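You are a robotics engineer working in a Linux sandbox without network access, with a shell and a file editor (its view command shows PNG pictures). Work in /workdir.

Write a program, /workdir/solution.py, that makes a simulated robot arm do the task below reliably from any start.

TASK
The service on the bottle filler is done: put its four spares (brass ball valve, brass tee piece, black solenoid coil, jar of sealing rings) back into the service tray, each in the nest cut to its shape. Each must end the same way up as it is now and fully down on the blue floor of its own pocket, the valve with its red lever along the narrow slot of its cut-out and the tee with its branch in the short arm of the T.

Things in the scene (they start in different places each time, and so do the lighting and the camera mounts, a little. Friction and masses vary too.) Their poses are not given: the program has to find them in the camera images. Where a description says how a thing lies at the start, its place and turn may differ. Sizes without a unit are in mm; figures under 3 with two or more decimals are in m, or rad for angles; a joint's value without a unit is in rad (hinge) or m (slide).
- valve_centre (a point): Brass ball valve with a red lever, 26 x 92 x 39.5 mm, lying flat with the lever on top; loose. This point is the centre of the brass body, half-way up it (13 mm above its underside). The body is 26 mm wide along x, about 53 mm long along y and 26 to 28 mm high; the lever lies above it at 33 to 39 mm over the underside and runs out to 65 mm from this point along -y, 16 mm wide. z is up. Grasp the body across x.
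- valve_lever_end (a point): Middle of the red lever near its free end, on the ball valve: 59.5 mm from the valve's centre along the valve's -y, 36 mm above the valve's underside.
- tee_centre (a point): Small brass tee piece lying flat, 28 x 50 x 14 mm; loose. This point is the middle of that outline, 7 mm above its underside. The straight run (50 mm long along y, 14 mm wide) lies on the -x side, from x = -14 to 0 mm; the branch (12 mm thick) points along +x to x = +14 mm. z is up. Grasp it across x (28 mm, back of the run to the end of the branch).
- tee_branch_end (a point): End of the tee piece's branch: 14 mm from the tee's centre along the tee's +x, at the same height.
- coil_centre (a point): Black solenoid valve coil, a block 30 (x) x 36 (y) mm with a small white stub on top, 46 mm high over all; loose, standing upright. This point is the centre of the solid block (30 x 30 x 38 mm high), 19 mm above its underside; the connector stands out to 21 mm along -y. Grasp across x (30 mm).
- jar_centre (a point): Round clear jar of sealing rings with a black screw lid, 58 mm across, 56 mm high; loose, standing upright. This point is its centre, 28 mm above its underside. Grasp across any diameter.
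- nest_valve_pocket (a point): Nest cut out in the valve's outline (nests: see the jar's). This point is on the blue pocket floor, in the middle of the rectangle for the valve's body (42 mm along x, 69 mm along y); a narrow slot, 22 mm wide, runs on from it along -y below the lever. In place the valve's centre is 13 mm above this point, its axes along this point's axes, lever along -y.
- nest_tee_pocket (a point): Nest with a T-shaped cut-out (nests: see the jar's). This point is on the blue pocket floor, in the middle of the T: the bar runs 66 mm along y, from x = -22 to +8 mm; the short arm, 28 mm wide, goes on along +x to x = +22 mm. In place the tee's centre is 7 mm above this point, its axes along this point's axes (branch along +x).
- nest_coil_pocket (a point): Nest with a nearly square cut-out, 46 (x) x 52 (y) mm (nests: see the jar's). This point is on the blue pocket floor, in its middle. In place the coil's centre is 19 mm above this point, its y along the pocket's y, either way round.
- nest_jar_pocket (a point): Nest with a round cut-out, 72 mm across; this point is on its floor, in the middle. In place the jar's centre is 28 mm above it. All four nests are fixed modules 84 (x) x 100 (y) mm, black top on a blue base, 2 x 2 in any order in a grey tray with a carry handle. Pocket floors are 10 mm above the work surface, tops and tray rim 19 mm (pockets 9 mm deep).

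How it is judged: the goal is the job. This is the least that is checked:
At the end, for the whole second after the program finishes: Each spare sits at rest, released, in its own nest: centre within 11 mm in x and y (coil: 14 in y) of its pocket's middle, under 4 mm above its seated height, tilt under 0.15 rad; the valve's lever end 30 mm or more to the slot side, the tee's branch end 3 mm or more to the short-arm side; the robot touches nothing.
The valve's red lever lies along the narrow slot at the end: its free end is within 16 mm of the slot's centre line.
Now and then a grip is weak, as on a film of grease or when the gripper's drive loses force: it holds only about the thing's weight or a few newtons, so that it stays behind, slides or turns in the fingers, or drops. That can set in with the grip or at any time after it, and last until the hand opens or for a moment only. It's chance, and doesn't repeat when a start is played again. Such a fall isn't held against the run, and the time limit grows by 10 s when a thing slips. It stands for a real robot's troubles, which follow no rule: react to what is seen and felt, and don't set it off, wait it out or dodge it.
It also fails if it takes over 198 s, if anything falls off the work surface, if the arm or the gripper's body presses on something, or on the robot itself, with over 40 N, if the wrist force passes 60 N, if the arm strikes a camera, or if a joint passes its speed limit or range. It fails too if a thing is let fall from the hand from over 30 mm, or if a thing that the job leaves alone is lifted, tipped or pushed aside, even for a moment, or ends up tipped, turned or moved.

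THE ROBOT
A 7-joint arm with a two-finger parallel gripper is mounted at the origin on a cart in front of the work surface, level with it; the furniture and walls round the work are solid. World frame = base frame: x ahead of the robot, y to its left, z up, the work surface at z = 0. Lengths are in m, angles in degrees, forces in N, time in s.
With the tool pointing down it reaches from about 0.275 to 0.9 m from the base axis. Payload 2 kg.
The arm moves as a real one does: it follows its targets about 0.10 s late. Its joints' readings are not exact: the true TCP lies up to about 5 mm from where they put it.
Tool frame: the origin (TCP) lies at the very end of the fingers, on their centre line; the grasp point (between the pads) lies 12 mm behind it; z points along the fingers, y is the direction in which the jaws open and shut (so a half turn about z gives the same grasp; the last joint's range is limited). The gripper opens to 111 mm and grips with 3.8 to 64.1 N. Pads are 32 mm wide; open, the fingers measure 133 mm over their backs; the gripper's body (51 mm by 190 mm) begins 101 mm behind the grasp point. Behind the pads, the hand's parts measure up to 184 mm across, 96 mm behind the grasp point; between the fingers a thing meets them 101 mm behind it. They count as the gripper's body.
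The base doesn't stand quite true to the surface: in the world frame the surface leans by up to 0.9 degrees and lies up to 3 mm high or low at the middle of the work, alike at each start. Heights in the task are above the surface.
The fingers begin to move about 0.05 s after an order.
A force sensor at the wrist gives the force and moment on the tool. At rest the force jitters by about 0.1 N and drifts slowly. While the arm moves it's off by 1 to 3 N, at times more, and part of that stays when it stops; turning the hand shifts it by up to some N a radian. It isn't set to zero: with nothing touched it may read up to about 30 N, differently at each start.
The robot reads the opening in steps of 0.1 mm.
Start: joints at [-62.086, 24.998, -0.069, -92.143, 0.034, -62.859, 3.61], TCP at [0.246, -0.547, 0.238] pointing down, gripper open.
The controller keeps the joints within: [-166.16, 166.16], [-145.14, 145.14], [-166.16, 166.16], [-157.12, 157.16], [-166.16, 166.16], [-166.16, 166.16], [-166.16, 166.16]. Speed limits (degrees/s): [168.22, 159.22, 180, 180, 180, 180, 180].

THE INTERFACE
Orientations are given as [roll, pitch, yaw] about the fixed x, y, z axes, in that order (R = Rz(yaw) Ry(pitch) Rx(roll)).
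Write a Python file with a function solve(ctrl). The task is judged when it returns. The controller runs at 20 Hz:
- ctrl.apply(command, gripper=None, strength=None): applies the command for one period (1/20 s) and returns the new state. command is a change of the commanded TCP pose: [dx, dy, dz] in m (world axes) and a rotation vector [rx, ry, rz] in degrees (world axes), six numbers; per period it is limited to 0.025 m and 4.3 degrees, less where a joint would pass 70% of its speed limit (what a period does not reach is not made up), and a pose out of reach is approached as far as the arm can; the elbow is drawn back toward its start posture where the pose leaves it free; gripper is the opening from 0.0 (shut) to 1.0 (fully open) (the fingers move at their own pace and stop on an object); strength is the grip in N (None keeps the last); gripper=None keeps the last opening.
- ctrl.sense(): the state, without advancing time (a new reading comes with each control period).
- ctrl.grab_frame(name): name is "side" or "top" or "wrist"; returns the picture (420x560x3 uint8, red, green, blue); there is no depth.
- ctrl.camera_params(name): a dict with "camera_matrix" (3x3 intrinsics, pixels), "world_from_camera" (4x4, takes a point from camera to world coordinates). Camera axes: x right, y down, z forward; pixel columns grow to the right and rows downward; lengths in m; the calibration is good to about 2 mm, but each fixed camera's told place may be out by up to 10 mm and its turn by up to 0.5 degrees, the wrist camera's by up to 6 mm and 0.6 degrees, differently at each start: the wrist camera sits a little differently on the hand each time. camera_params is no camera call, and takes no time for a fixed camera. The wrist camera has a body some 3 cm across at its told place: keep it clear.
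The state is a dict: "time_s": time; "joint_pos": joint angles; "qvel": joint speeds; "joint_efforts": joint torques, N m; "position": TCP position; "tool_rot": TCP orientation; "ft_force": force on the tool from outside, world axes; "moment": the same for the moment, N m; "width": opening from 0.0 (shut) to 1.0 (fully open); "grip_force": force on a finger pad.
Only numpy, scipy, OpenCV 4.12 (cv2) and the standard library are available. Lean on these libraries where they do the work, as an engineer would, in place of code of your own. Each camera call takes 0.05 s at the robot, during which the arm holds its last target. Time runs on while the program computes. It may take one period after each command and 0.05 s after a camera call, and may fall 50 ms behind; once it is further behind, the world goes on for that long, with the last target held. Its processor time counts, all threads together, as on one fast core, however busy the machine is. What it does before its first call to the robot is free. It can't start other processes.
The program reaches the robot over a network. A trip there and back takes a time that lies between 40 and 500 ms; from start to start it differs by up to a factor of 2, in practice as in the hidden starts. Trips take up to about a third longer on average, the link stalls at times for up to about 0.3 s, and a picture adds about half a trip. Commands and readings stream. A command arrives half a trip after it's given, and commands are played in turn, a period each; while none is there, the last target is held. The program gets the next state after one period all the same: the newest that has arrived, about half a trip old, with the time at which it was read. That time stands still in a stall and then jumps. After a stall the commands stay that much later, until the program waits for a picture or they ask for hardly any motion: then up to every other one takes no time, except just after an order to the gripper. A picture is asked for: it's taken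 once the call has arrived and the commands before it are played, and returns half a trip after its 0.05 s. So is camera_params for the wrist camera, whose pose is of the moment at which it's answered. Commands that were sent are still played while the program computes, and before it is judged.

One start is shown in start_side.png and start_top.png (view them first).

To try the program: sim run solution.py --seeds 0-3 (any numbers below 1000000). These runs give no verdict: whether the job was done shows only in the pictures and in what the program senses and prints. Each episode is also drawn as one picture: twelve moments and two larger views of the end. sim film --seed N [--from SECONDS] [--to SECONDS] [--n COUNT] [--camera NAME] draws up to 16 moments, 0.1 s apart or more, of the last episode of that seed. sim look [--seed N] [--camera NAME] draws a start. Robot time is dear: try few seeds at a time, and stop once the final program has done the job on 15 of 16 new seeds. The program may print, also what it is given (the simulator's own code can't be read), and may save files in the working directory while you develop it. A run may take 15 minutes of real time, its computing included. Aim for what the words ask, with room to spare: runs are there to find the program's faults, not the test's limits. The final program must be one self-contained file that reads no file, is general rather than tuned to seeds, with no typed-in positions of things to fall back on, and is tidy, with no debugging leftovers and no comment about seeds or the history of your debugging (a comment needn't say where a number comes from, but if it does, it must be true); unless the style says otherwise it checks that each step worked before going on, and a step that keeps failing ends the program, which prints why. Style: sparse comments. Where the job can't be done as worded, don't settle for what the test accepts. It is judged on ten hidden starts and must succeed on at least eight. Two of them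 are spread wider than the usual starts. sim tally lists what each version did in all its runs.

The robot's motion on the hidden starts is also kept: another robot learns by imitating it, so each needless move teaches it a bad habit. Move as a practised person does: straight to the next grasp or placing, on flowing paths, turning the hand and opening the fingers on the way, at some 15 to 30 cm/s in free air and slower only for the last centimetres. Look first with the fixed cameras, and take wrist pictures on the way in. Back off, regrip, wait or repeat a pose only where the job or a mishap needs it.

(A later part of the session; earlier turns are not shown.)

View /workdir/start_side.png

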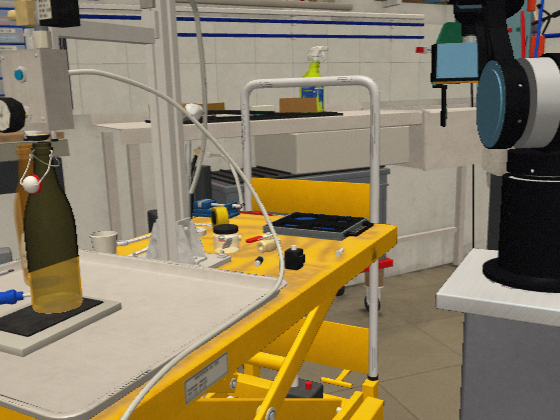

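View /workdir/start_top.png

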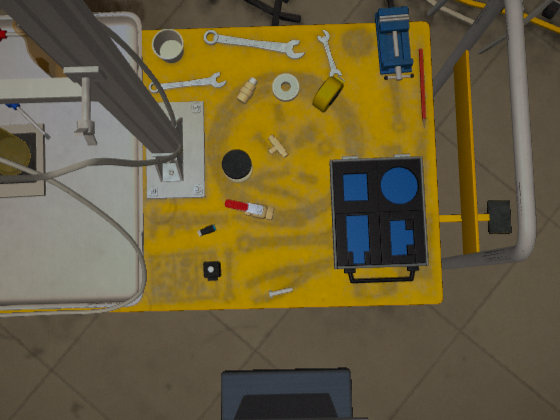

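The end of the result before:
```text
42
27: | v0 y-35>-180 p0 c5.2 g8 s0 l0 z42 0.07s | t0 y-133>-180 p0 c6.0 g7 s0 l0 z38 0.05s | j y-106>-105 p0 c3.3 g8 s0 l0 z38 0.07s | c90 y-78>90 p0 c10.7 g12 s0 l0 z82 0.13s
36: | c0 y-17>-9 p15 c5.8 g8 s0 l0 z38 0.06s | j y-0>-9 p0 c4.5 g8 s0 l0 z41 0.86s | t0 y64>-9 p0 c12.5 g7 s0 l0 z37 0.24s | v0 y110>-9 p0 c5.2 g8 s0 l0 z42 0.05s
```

```bash
cd /workdir && md5sum solution.py && sim run solution.py --seeds 100-103 2>&1 | tee f1.txt
cat > ends.py <<'E'
import cv2,sys,re,numpy as np
fs=re.findall(r'picture: (\S+)',open(sys.argv[1]).read())
r=[cv2.imread(f)[675:] for f in fs]
r+=[r[0]*0]*(len(r)%2)
cv2.imwrite('f.png',cv2.resize(np.vstack([np.hstack(r[i:i+2]) for i in range(0,len(r),2)]),None,fx=.83,fy=.83,interpolation=cv2.INTER_AREA))
E
python3 ends.py f1.txt
```

View /workdir/f.png

```text
bfd64bd5499bca23cf5d7186b49f5bea  solution.py
seed 100: ran (45.46 s, 0.74 s of it while the program computed)
  peaks (forces smoothed over 0.04 s; joint_speed as a share of its limit): {'wrist_N': 11.16, 'joint_speed': 0.47}
  printed:
    valve: in its nest
    jar: in its nest
    coil: in its nest
    tee: in its nest
seed 101: ran (46.33 s, 0.91 s of it while the program computed)
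  peaks (forces smoothed over 0.04 s; joint_speed as a share of its limit): {'wrist_N': 16.04, 'joint_speed': 0.39}
  printed:
    jar: in its nest
    tee: in its nest
    valve: in its nest
    coil: in its nest
seed 102: ran (49.72 s, 1.43 s of it while the program computed)
  peaks (forces smoothed over 0.04 s; joint_speed as a share of its limit): {'wrist_N': 12.3, 'joint_speed': 0.48}
  printed:
    valve: slipped out of the fingers
    valve: in its nest
    jar: in its nest
    coil: in its nest
    tee: in its nest
seed 103: ran (44.89 s, 0.86 s of it while the program computed)
  peaks (forces smoothed over 0.04 s; joint_speed as a share of its limit): {'wrist_N': 9.27, 'joint_speed': 0.29}
  printed:
    valve: in its nest
    tee: in its nest
    jar: in its nest
    coil: in its nest
seed 100 drawn, picture: /workdir/pics/film_22_100.png
seed 101 drawn, picture: /workdir/pics/film_22_101.png
seed 102 drawn, picture: /workdir/pics/film_22_102.png
seed 103 drawn, picture: /workdir/pics/film_22_103.png
4 run
```

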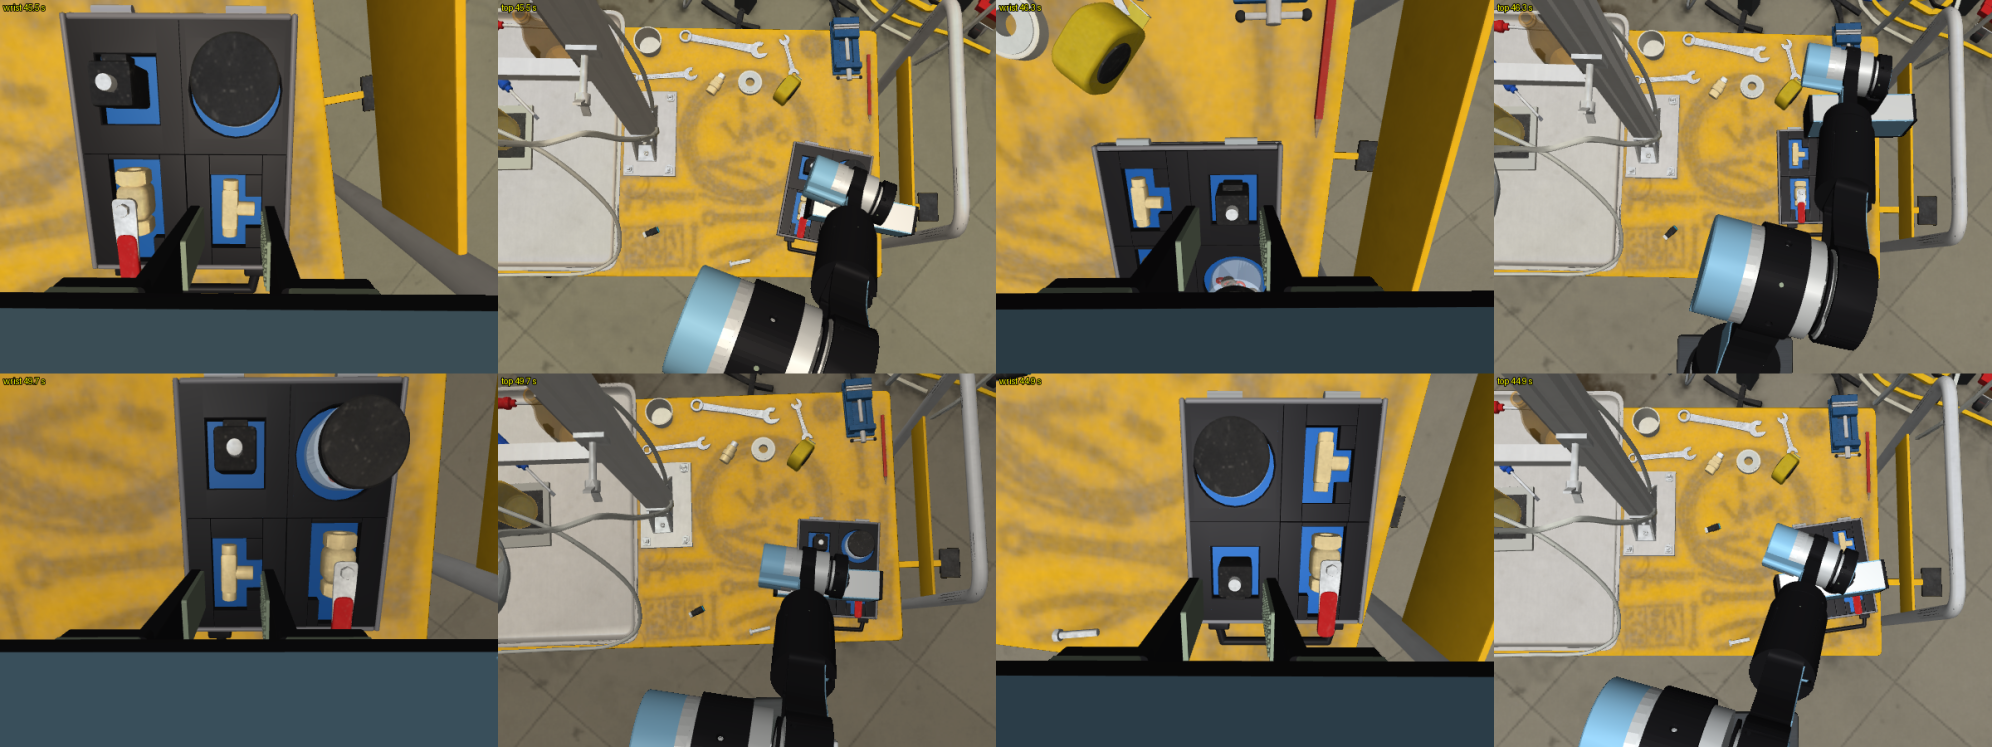

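```bash
cd /workdir && sim run solution.py --seeds 104-107 2>&1 | tee f2.txt; python3 ends.py f2.txt
```

View /workdir/f.png

```text
seed 104: ran (48.53 s, 1.19 s of it while the program computed)
  peaks (forces smoothed over 0.04 s; joint_speed as a share of its limit): {'wrist_N': 11.57, 'joint_speed': 0.42}
  printed:
    coil: in its nest
    tee: slipped out of the fingers
    tee: in its nest
    jar: in its nest
    valve: in its nest
seed 105: ran (54.53 s, 1.03 s of it while the program computed)
  peaks (forces smoothed over 0.04 s; joint_speed as a share of its limit): {'wrist_N': 12.84, 'joint_speed': 0.49}
  printed:
    coil: weak grip, gripping again
    coil: in its nest
    valve: in its nest
    tee: weak grip, gripping again
    tee: in its nest
    jar: slipped out of the fingers
    jar: in its nest
seed 106: ran (47.37 s, 0.81 s of it while the program computed)
  peaks (forces smoothed over 0.04 s; joint_speed as a share of its limit): {'wrist_N': 7.38, 'joint_speed': 0.41}
  printed:
    valve: in its nest
    tee: in its nest
    jar: in its nest
    coil: in its nest
seed 107: ran (45.08 s, 0.82 s of it while the program computed)
  peaks (forces smoothed over 0.04 s; joint_speed as a share of its limit): {'wrist_N': 7.08, 'joint_speed': 0.35}
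  printed:
    coil: in its nest
    valve: in its nest
    tee: in its nest
    jar: in its nest
seed 104 drawn, picture: /workdir/pics/film_26_104.png
seed 105 drawn, picture: /workdir/pics/film_26_105.png
seed 106 drawn, picture: /workdir/pics/film_26_106.png
seed 107 drawn, picture: /workdir/pics/film_26_107.png
4 run
```

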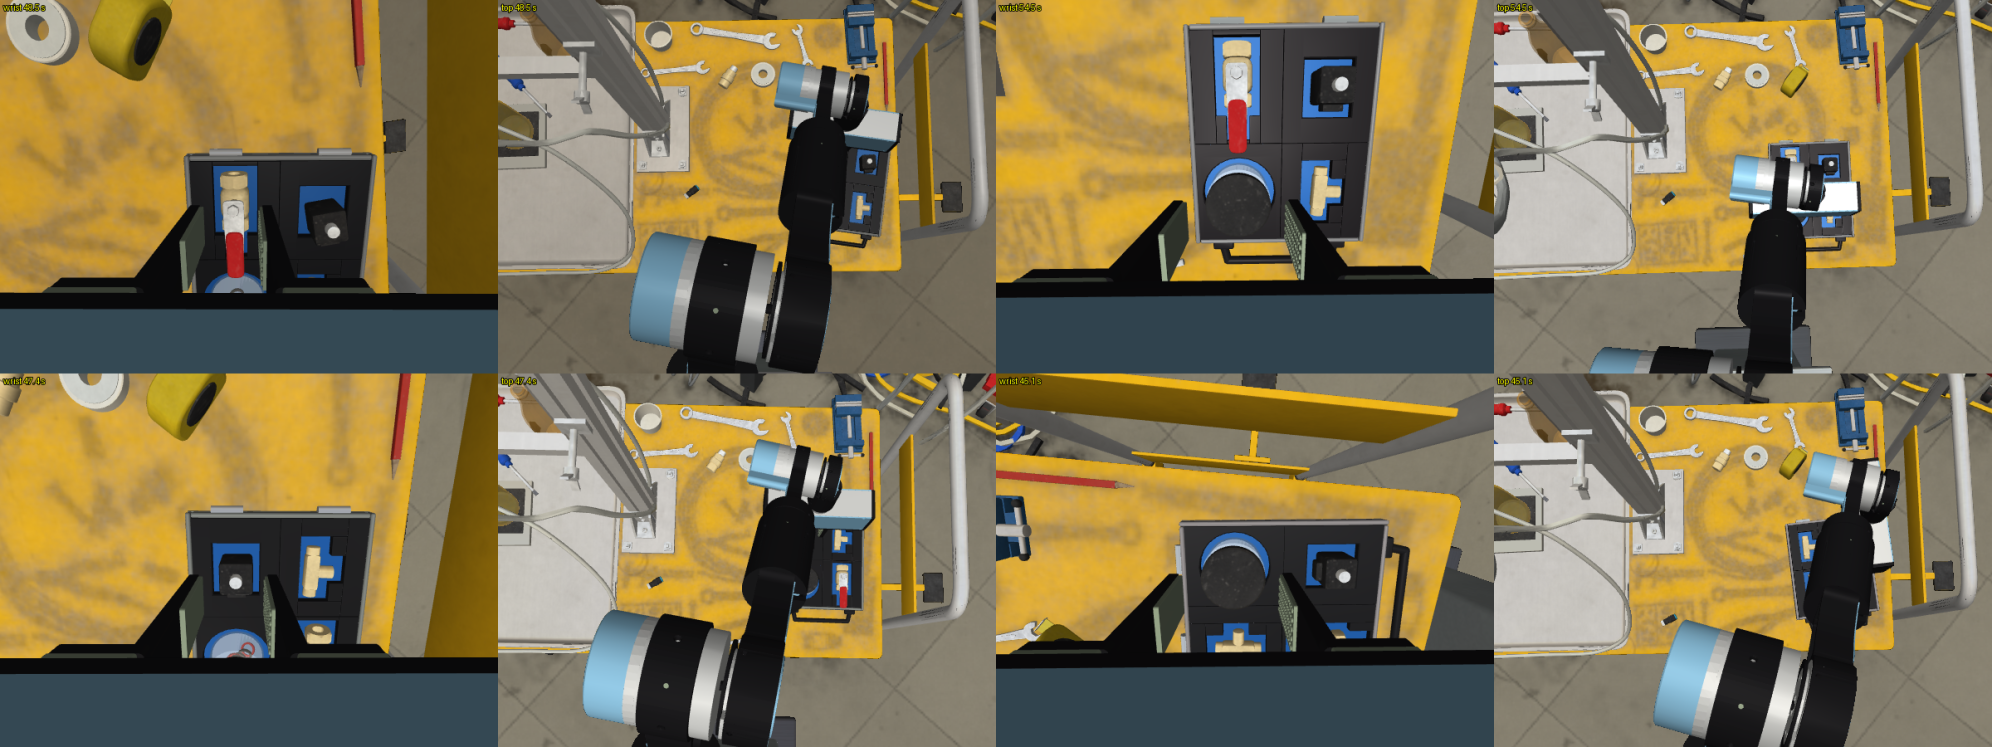

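```bash
cd /workdir && sim film --seed 102 --from 8 --to 19 --n 12 --camera wrist; sim film --seed 105 --from 40 --to 51 --n 12 --camera wrist; sim film --seed 104 --from 17 --to 28 --n 12 --camera wrist
```

```text
picture: /workdir/pics/part_3_102.png
picture: /workdir/pics/part_4_105.png
picture: /workdir/pics/part_5_104.png
```

View /workdir/pics/part_3_102.png

View /workdir/pics/part_4_105.png

View /workdir/pics/part_5_104.png

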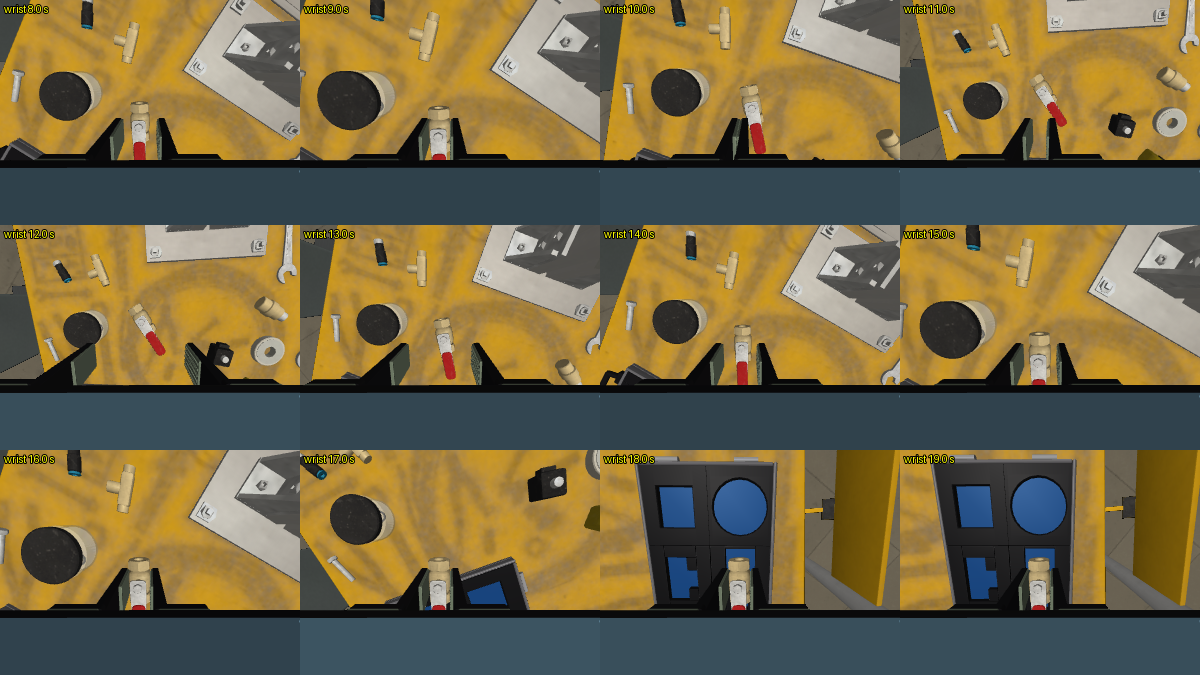

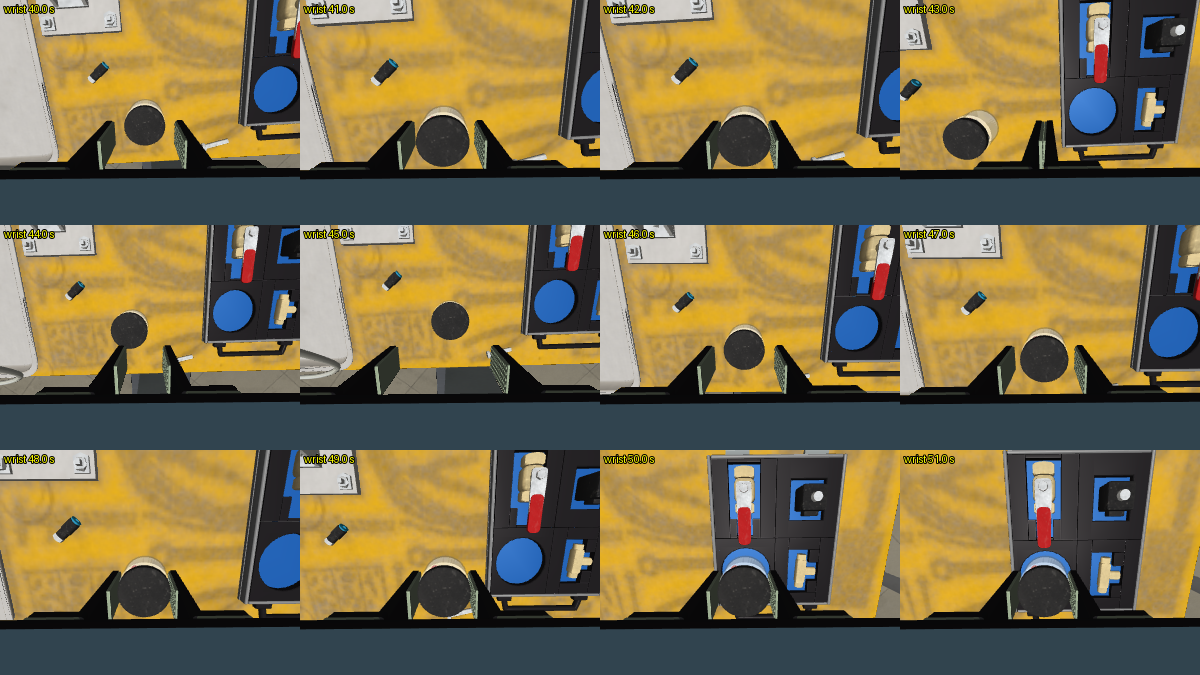

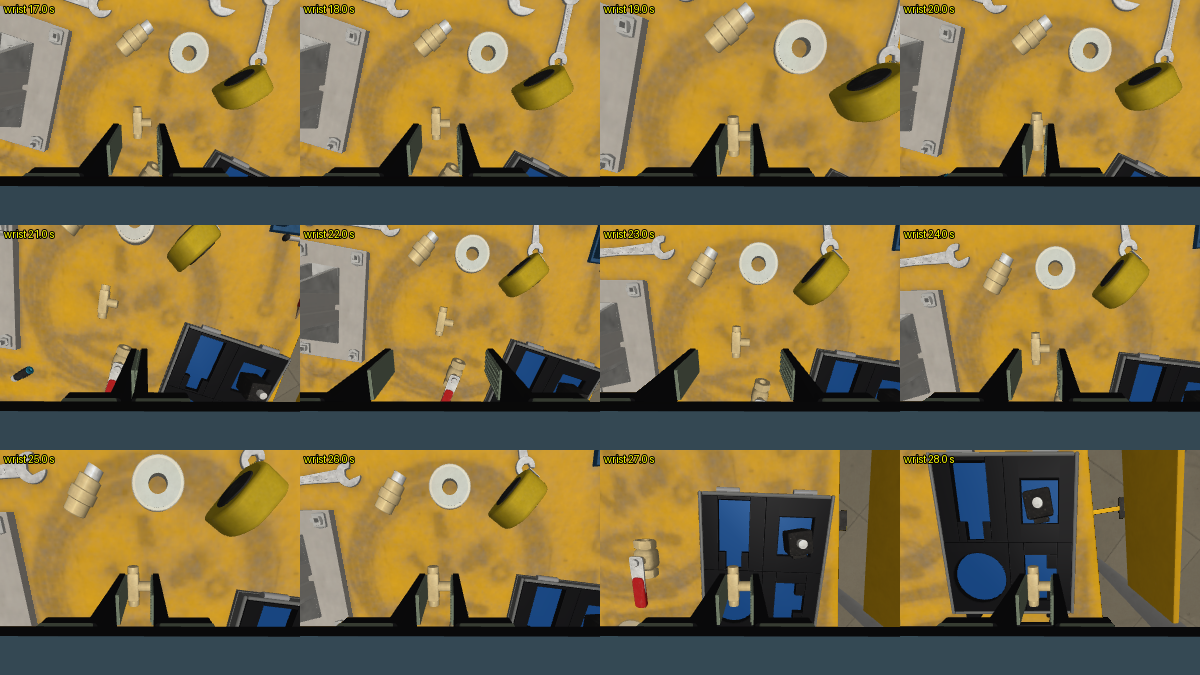

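```bash
cd /workdir && sim run solution.py --seeds 108-111 2>&1 | tee f3.txt; python3 ends.py f3.txt
```

View /workdir/f.png

```text
seed 108: ran (45.26 s, 1.0 s of it while the program computed)
  peaks (forces smoothed over 0.04 s; joint_speed as a share of its limit): {'wrist_N': 7.38, 'joint_speed': 0.46}
  printed:
    valve: in its nest
    jar: in its nest
    tee: in its nest
    coil: in its nest
seed 109: ran (46.97 s, 1.12 s of it while the program computed)
  peaks (forces smoothed over 0.04 s; joint_speed as a share of its limit): {'wrist_N': 7.63, 'joint_speed': 0.49}
  printed:
    coil: in its nest
    tee: in its nest
    valve: in its nest
    jar: in its nest
seed 110: ran (46.23 s, 0.87 s of it while the program computed)
  peaks (forces smoothed over 0.04 s; joint_speed as a share of its limit): {'wrist_N': 6.59, 'joint_speed': 0.46}
  printed:
    jar: in its nest
    coil: in its nest
    valve: in its nest
    tee: weak grip, gripping again
    tee: in its nest
seed 111: ran (45.89 s, 1.25 s of it while the program computed)
  peaks (forces smoothed over 0.04 s; joint_speed as a share of its limit): {'wrist_N': 11.87, 'joint_speed': 0.4}
  printed:
    coil: in its nest
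    valve: in its nest
    tee: in its nest
    jar: in its nest
seed 108 drawn, picture: /workdir/pics/film_30_108.png
seed 109 drawn, picture: /workdir/pics/film_30_109.png
seed 110 drawn, picture: /workdir/pics/film_30_110.png
seed 111 drawn, picture: /workdir/pics/film_30_111.png
4 run
```

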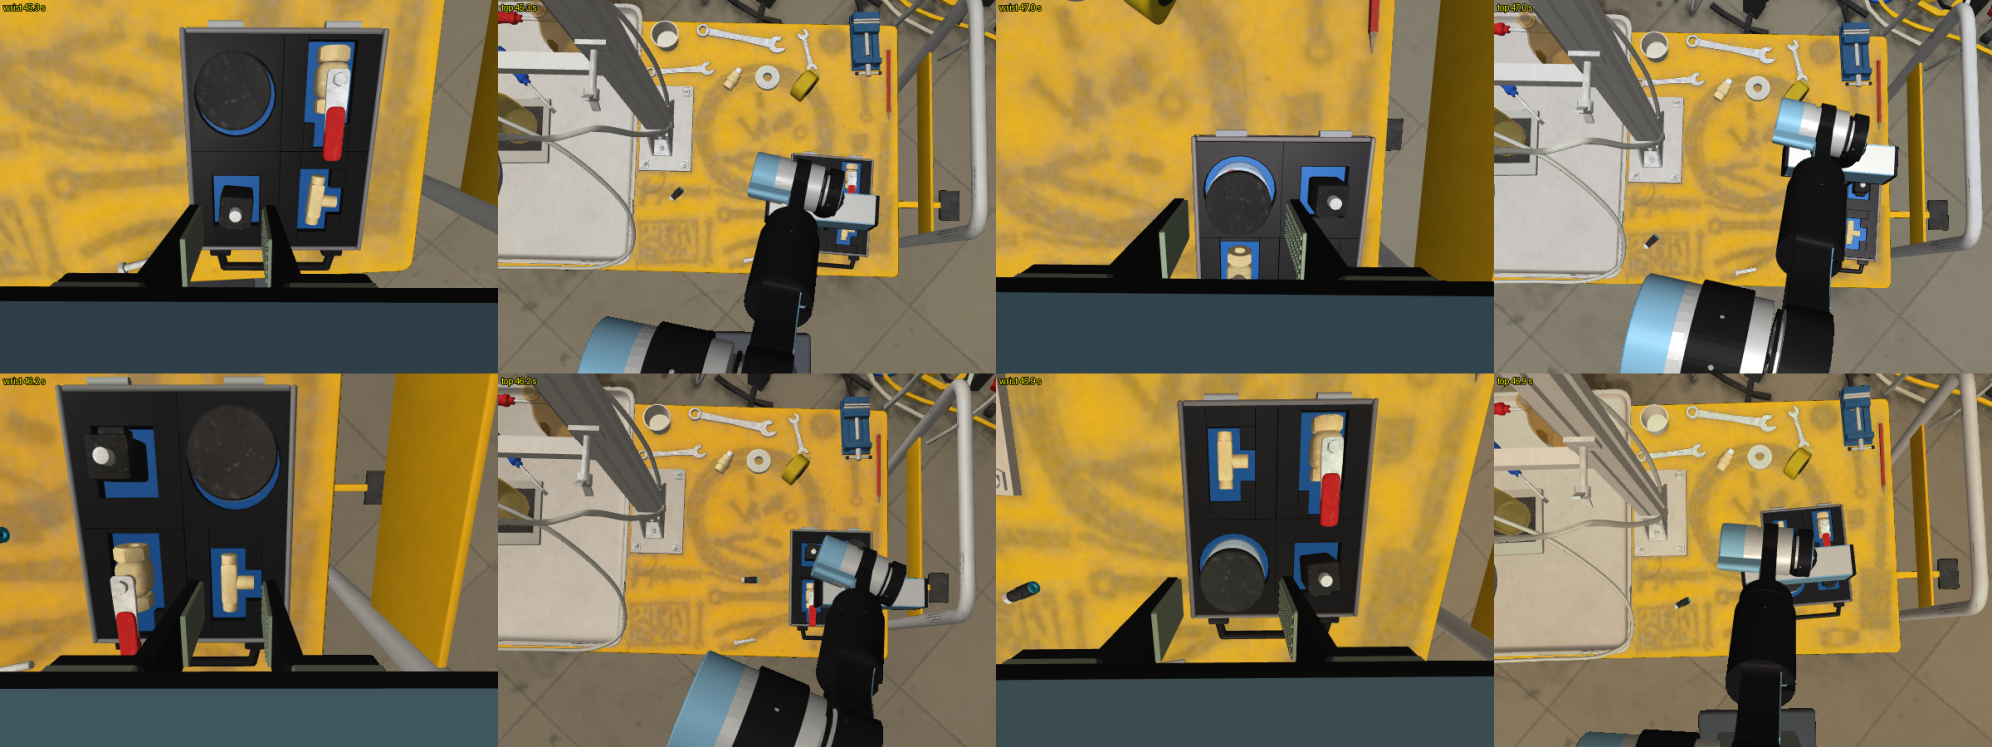

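```bash
cd /workdir && sim run solution.py --seeds 112-115 2>&1 | tee f4.txt; python3 ends.py f4.txt; sim tally; md5sum solution.py
```

View /workdir/f.png

```text
seed 112: ran (45.55 s, 0.76 s of it while the program computed)
  peaks (forces smoothed over 0.04 s; joint_speed as a share of its limit): {'wrist_N': 8.24, 'joint_speed': 0.29}
  printed:
    valve: in its nest
    jar: in its nest
    tee: in its nest
    coil: in its nest
seed 113: ran (44.89 s, 1.63 s of it while the program computed)
  peaks (forces smoothed over 0.04 s; joint_speed as a share of its limit): {'wrist_N': 6.77, 'joint_speed': 0.45}
  printed:
    valve: in its nest
    tee: in its nest
    jar: in its nest
    coil: in its nest
seed 114: ran (48.38 s, 0.83 s of it while the program computed)
  peaks (forces smoothed over 0.04 s; joint_speed as a share of its limit): {'wrist_N': 10.4, 'joint_speed': 0.31}
  printed:
    valve: in its nest
    jar: in its nest
    tee: weak grip, gripping again
    tee: in its nest
    coil: in its nest
seed 115: ran (46.92 s, 0.92 s of it while the program computed)
  peaks (forces smoothed over 0.04 s; joint_speed as a share of its limit): {'wrist_N': 8.03, 'joint_speed': 0.42}
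  printed:
    tee: in its nest
    valve: in its nest
    coil: in its nest
    jar: in its nest
seed 112 drawn, picture: /workdir/pics/film_34_112.png
seed 113 drawn, picture: /workdir/pics/film_34_113.png
seed 114 drawn, picture: /workdir/pics/film_34_114.png
seed 115 drawn, picture: /workdir/pics/film_34_115.png
4 run
version 1, probe.py: 2 runs, on seeds 0-1; peak wrist force 0 N, highest fall 0 mm, largest shift of a thing to be left alone 0 mm
version 2, survey.py: 1 runs, on seeds 0; peak wrist force 44 N, highest fall 0 mm, largest shift of a thing to be left alone 0 mm
version 3, survey2.py: 1 runs, on seeds 2; peak wrist force 2 N, highest fall 0 mm, largest shift of a thing to be left alone 0 mm
version 4, dev.py: 2 runs, on seeds 0-1; peak wrist force 17 N, highest fall 2 mm, largest shift of a thing to be left alone 0 mm
version 5, dev.py: 4 runs, on seeds 2-5; peak wrist force 20 N, highest fall 2 mm, largest shift of a thing to be left alone 0 mm
version 6, inj.py: 3 runs, on seeds 6-8; peak wrist force 12 N, highest fall 57 mm, largest shift of a thing to be left alone 8 mm
version 7, inj.py: 3 runs, on seeds 6-8; peak wrist force 18 N, highest fall 32 mm, largest shift of a thing to be left alone 7 mm
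version 8, inj.py: 2 runs, on seeds 9-10; peak wrist force 31 N, highest fall 2 mm, largest shift of a thing to be left alone 0 mm
version 9, solution.py as it stands: 16 runs, on seeds 100-115; peak wrist force 16 N, highest fall 8 mm, largest shift of a thing to be left alone 0 mm
bfd64bd5499bca23cf5d7186b49f5bea  solution.py
```

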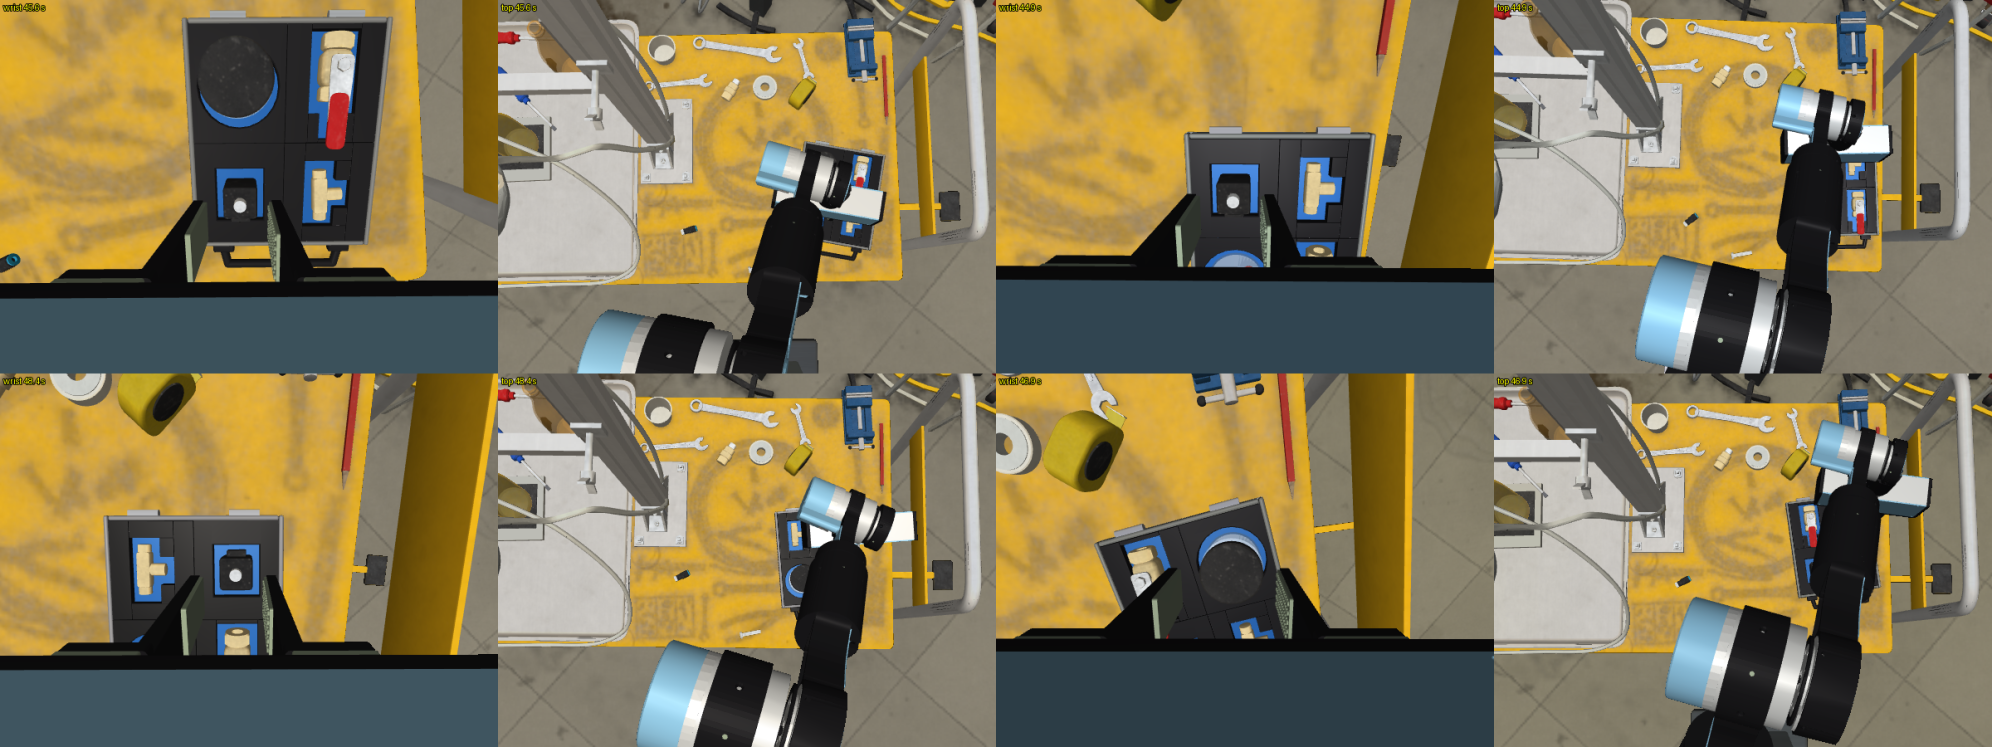

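```bash
cd /workdir && grep -nE "seed|debug|pickle|imwrite|TODO|[^.a-z_]open\(" solution.py; grep -n "^import\|^from" solution.py; grep -nE "#" solution.py | grep -v -- "-----"; wc -l solution.py
```

```text
1073:    def open(self, opening, wait=False):
2:from dataclasses import dataclass
3:from functools import cached_property
4:from itertools import permutations, product
6:import cv2
7:import numpy as np
8:from scipy.optimize import least_squares
9:from scipy.spatial import ConvexHull
10:from scipy.spatial.transform import Rotation
76:    turn: float              # of the jaws from the spare's x axis
80:    extra: float = 0.0       # more opening, to pass what stands out
81:    righting: bool = False   # only for standing a fallen spare up on the work surface
86:    parts: list              # (material, convex vertices); origin under the centre, on the underside
87:    middle: float            # height of the body's centre
88:    tips: tuple              # usual and greatest height of the fingertips over the underside
90:    turns: tuple = (0,)      # turns about z that suit the pocket equally
91:    lying: tuple = ()        # (pitch, roll) of the ways it can lie after a fall
92:    aim: tuple = (0, 0)      # where in the pocket it is let go
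118:    # The tee's run falls first when it is let go, which swings it toward the branch.
135:# Outline (counter-clockwise, mm) of each pocket, and its origin's shift along y in the module.
146:SLOPE = np.array([0.014, 0.004])    # lean of the work surface in the base frame
150:# Outlines of the open hand in the tool frame (mm), dark side to the right as the camera sees it.
317:        # Black on black counts only where a shaded face stands out.
347:        # The seventh unknown is glare, which swells or shrinks all outlines alike.
640:# A hand pose is (x, y, z, yaw, pitch); the pitch leans the hand about the axis of the jaws.
647:# Fixed furniture (low and high corner): filler column, its gusset, the lift table's handle, the robot's base.
656:# Balls (centre in the tool frame, radius) that cover the gripper's body and the camera.
660:FAST, CARRY, LIFT, SLOW = 0.28, 0.20, 0.15, 0.045    # m/s
661:TURN_RATE, LEAN_RATE = 78.0, 35.0                     # deg/s
785:    stand: np.ndarray = None  # pose on the work surface to stand it up at, in place of the pocket
787:    slide: float = 0.0       # of the hand along the spare, to miss a neighbour
788:    lift: float = 0.0        # of the fingertips, likewise
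802:        # On a thin spare, a leaning pad holds with its low corner.
805:        if self.grip.righting:    # one finger has to pass the lever
869:        def middle_yaw(pose):    # of the last joint's range
910:            # The widest berth that still leaves the pads enough to hold, else as low as the fingers can go.
955:STRENGTH, WEAK, BUMP = 20.0, 15.0, 13.0    # N
1154:            return    # seen well now, but it needs a new plan
1174:            # It can be set down again only while the fingers cannot have come off its top.
1251:        # Distance is the least certain thing in a picture, and a spare does not slide upward.
1342 solution.py
```

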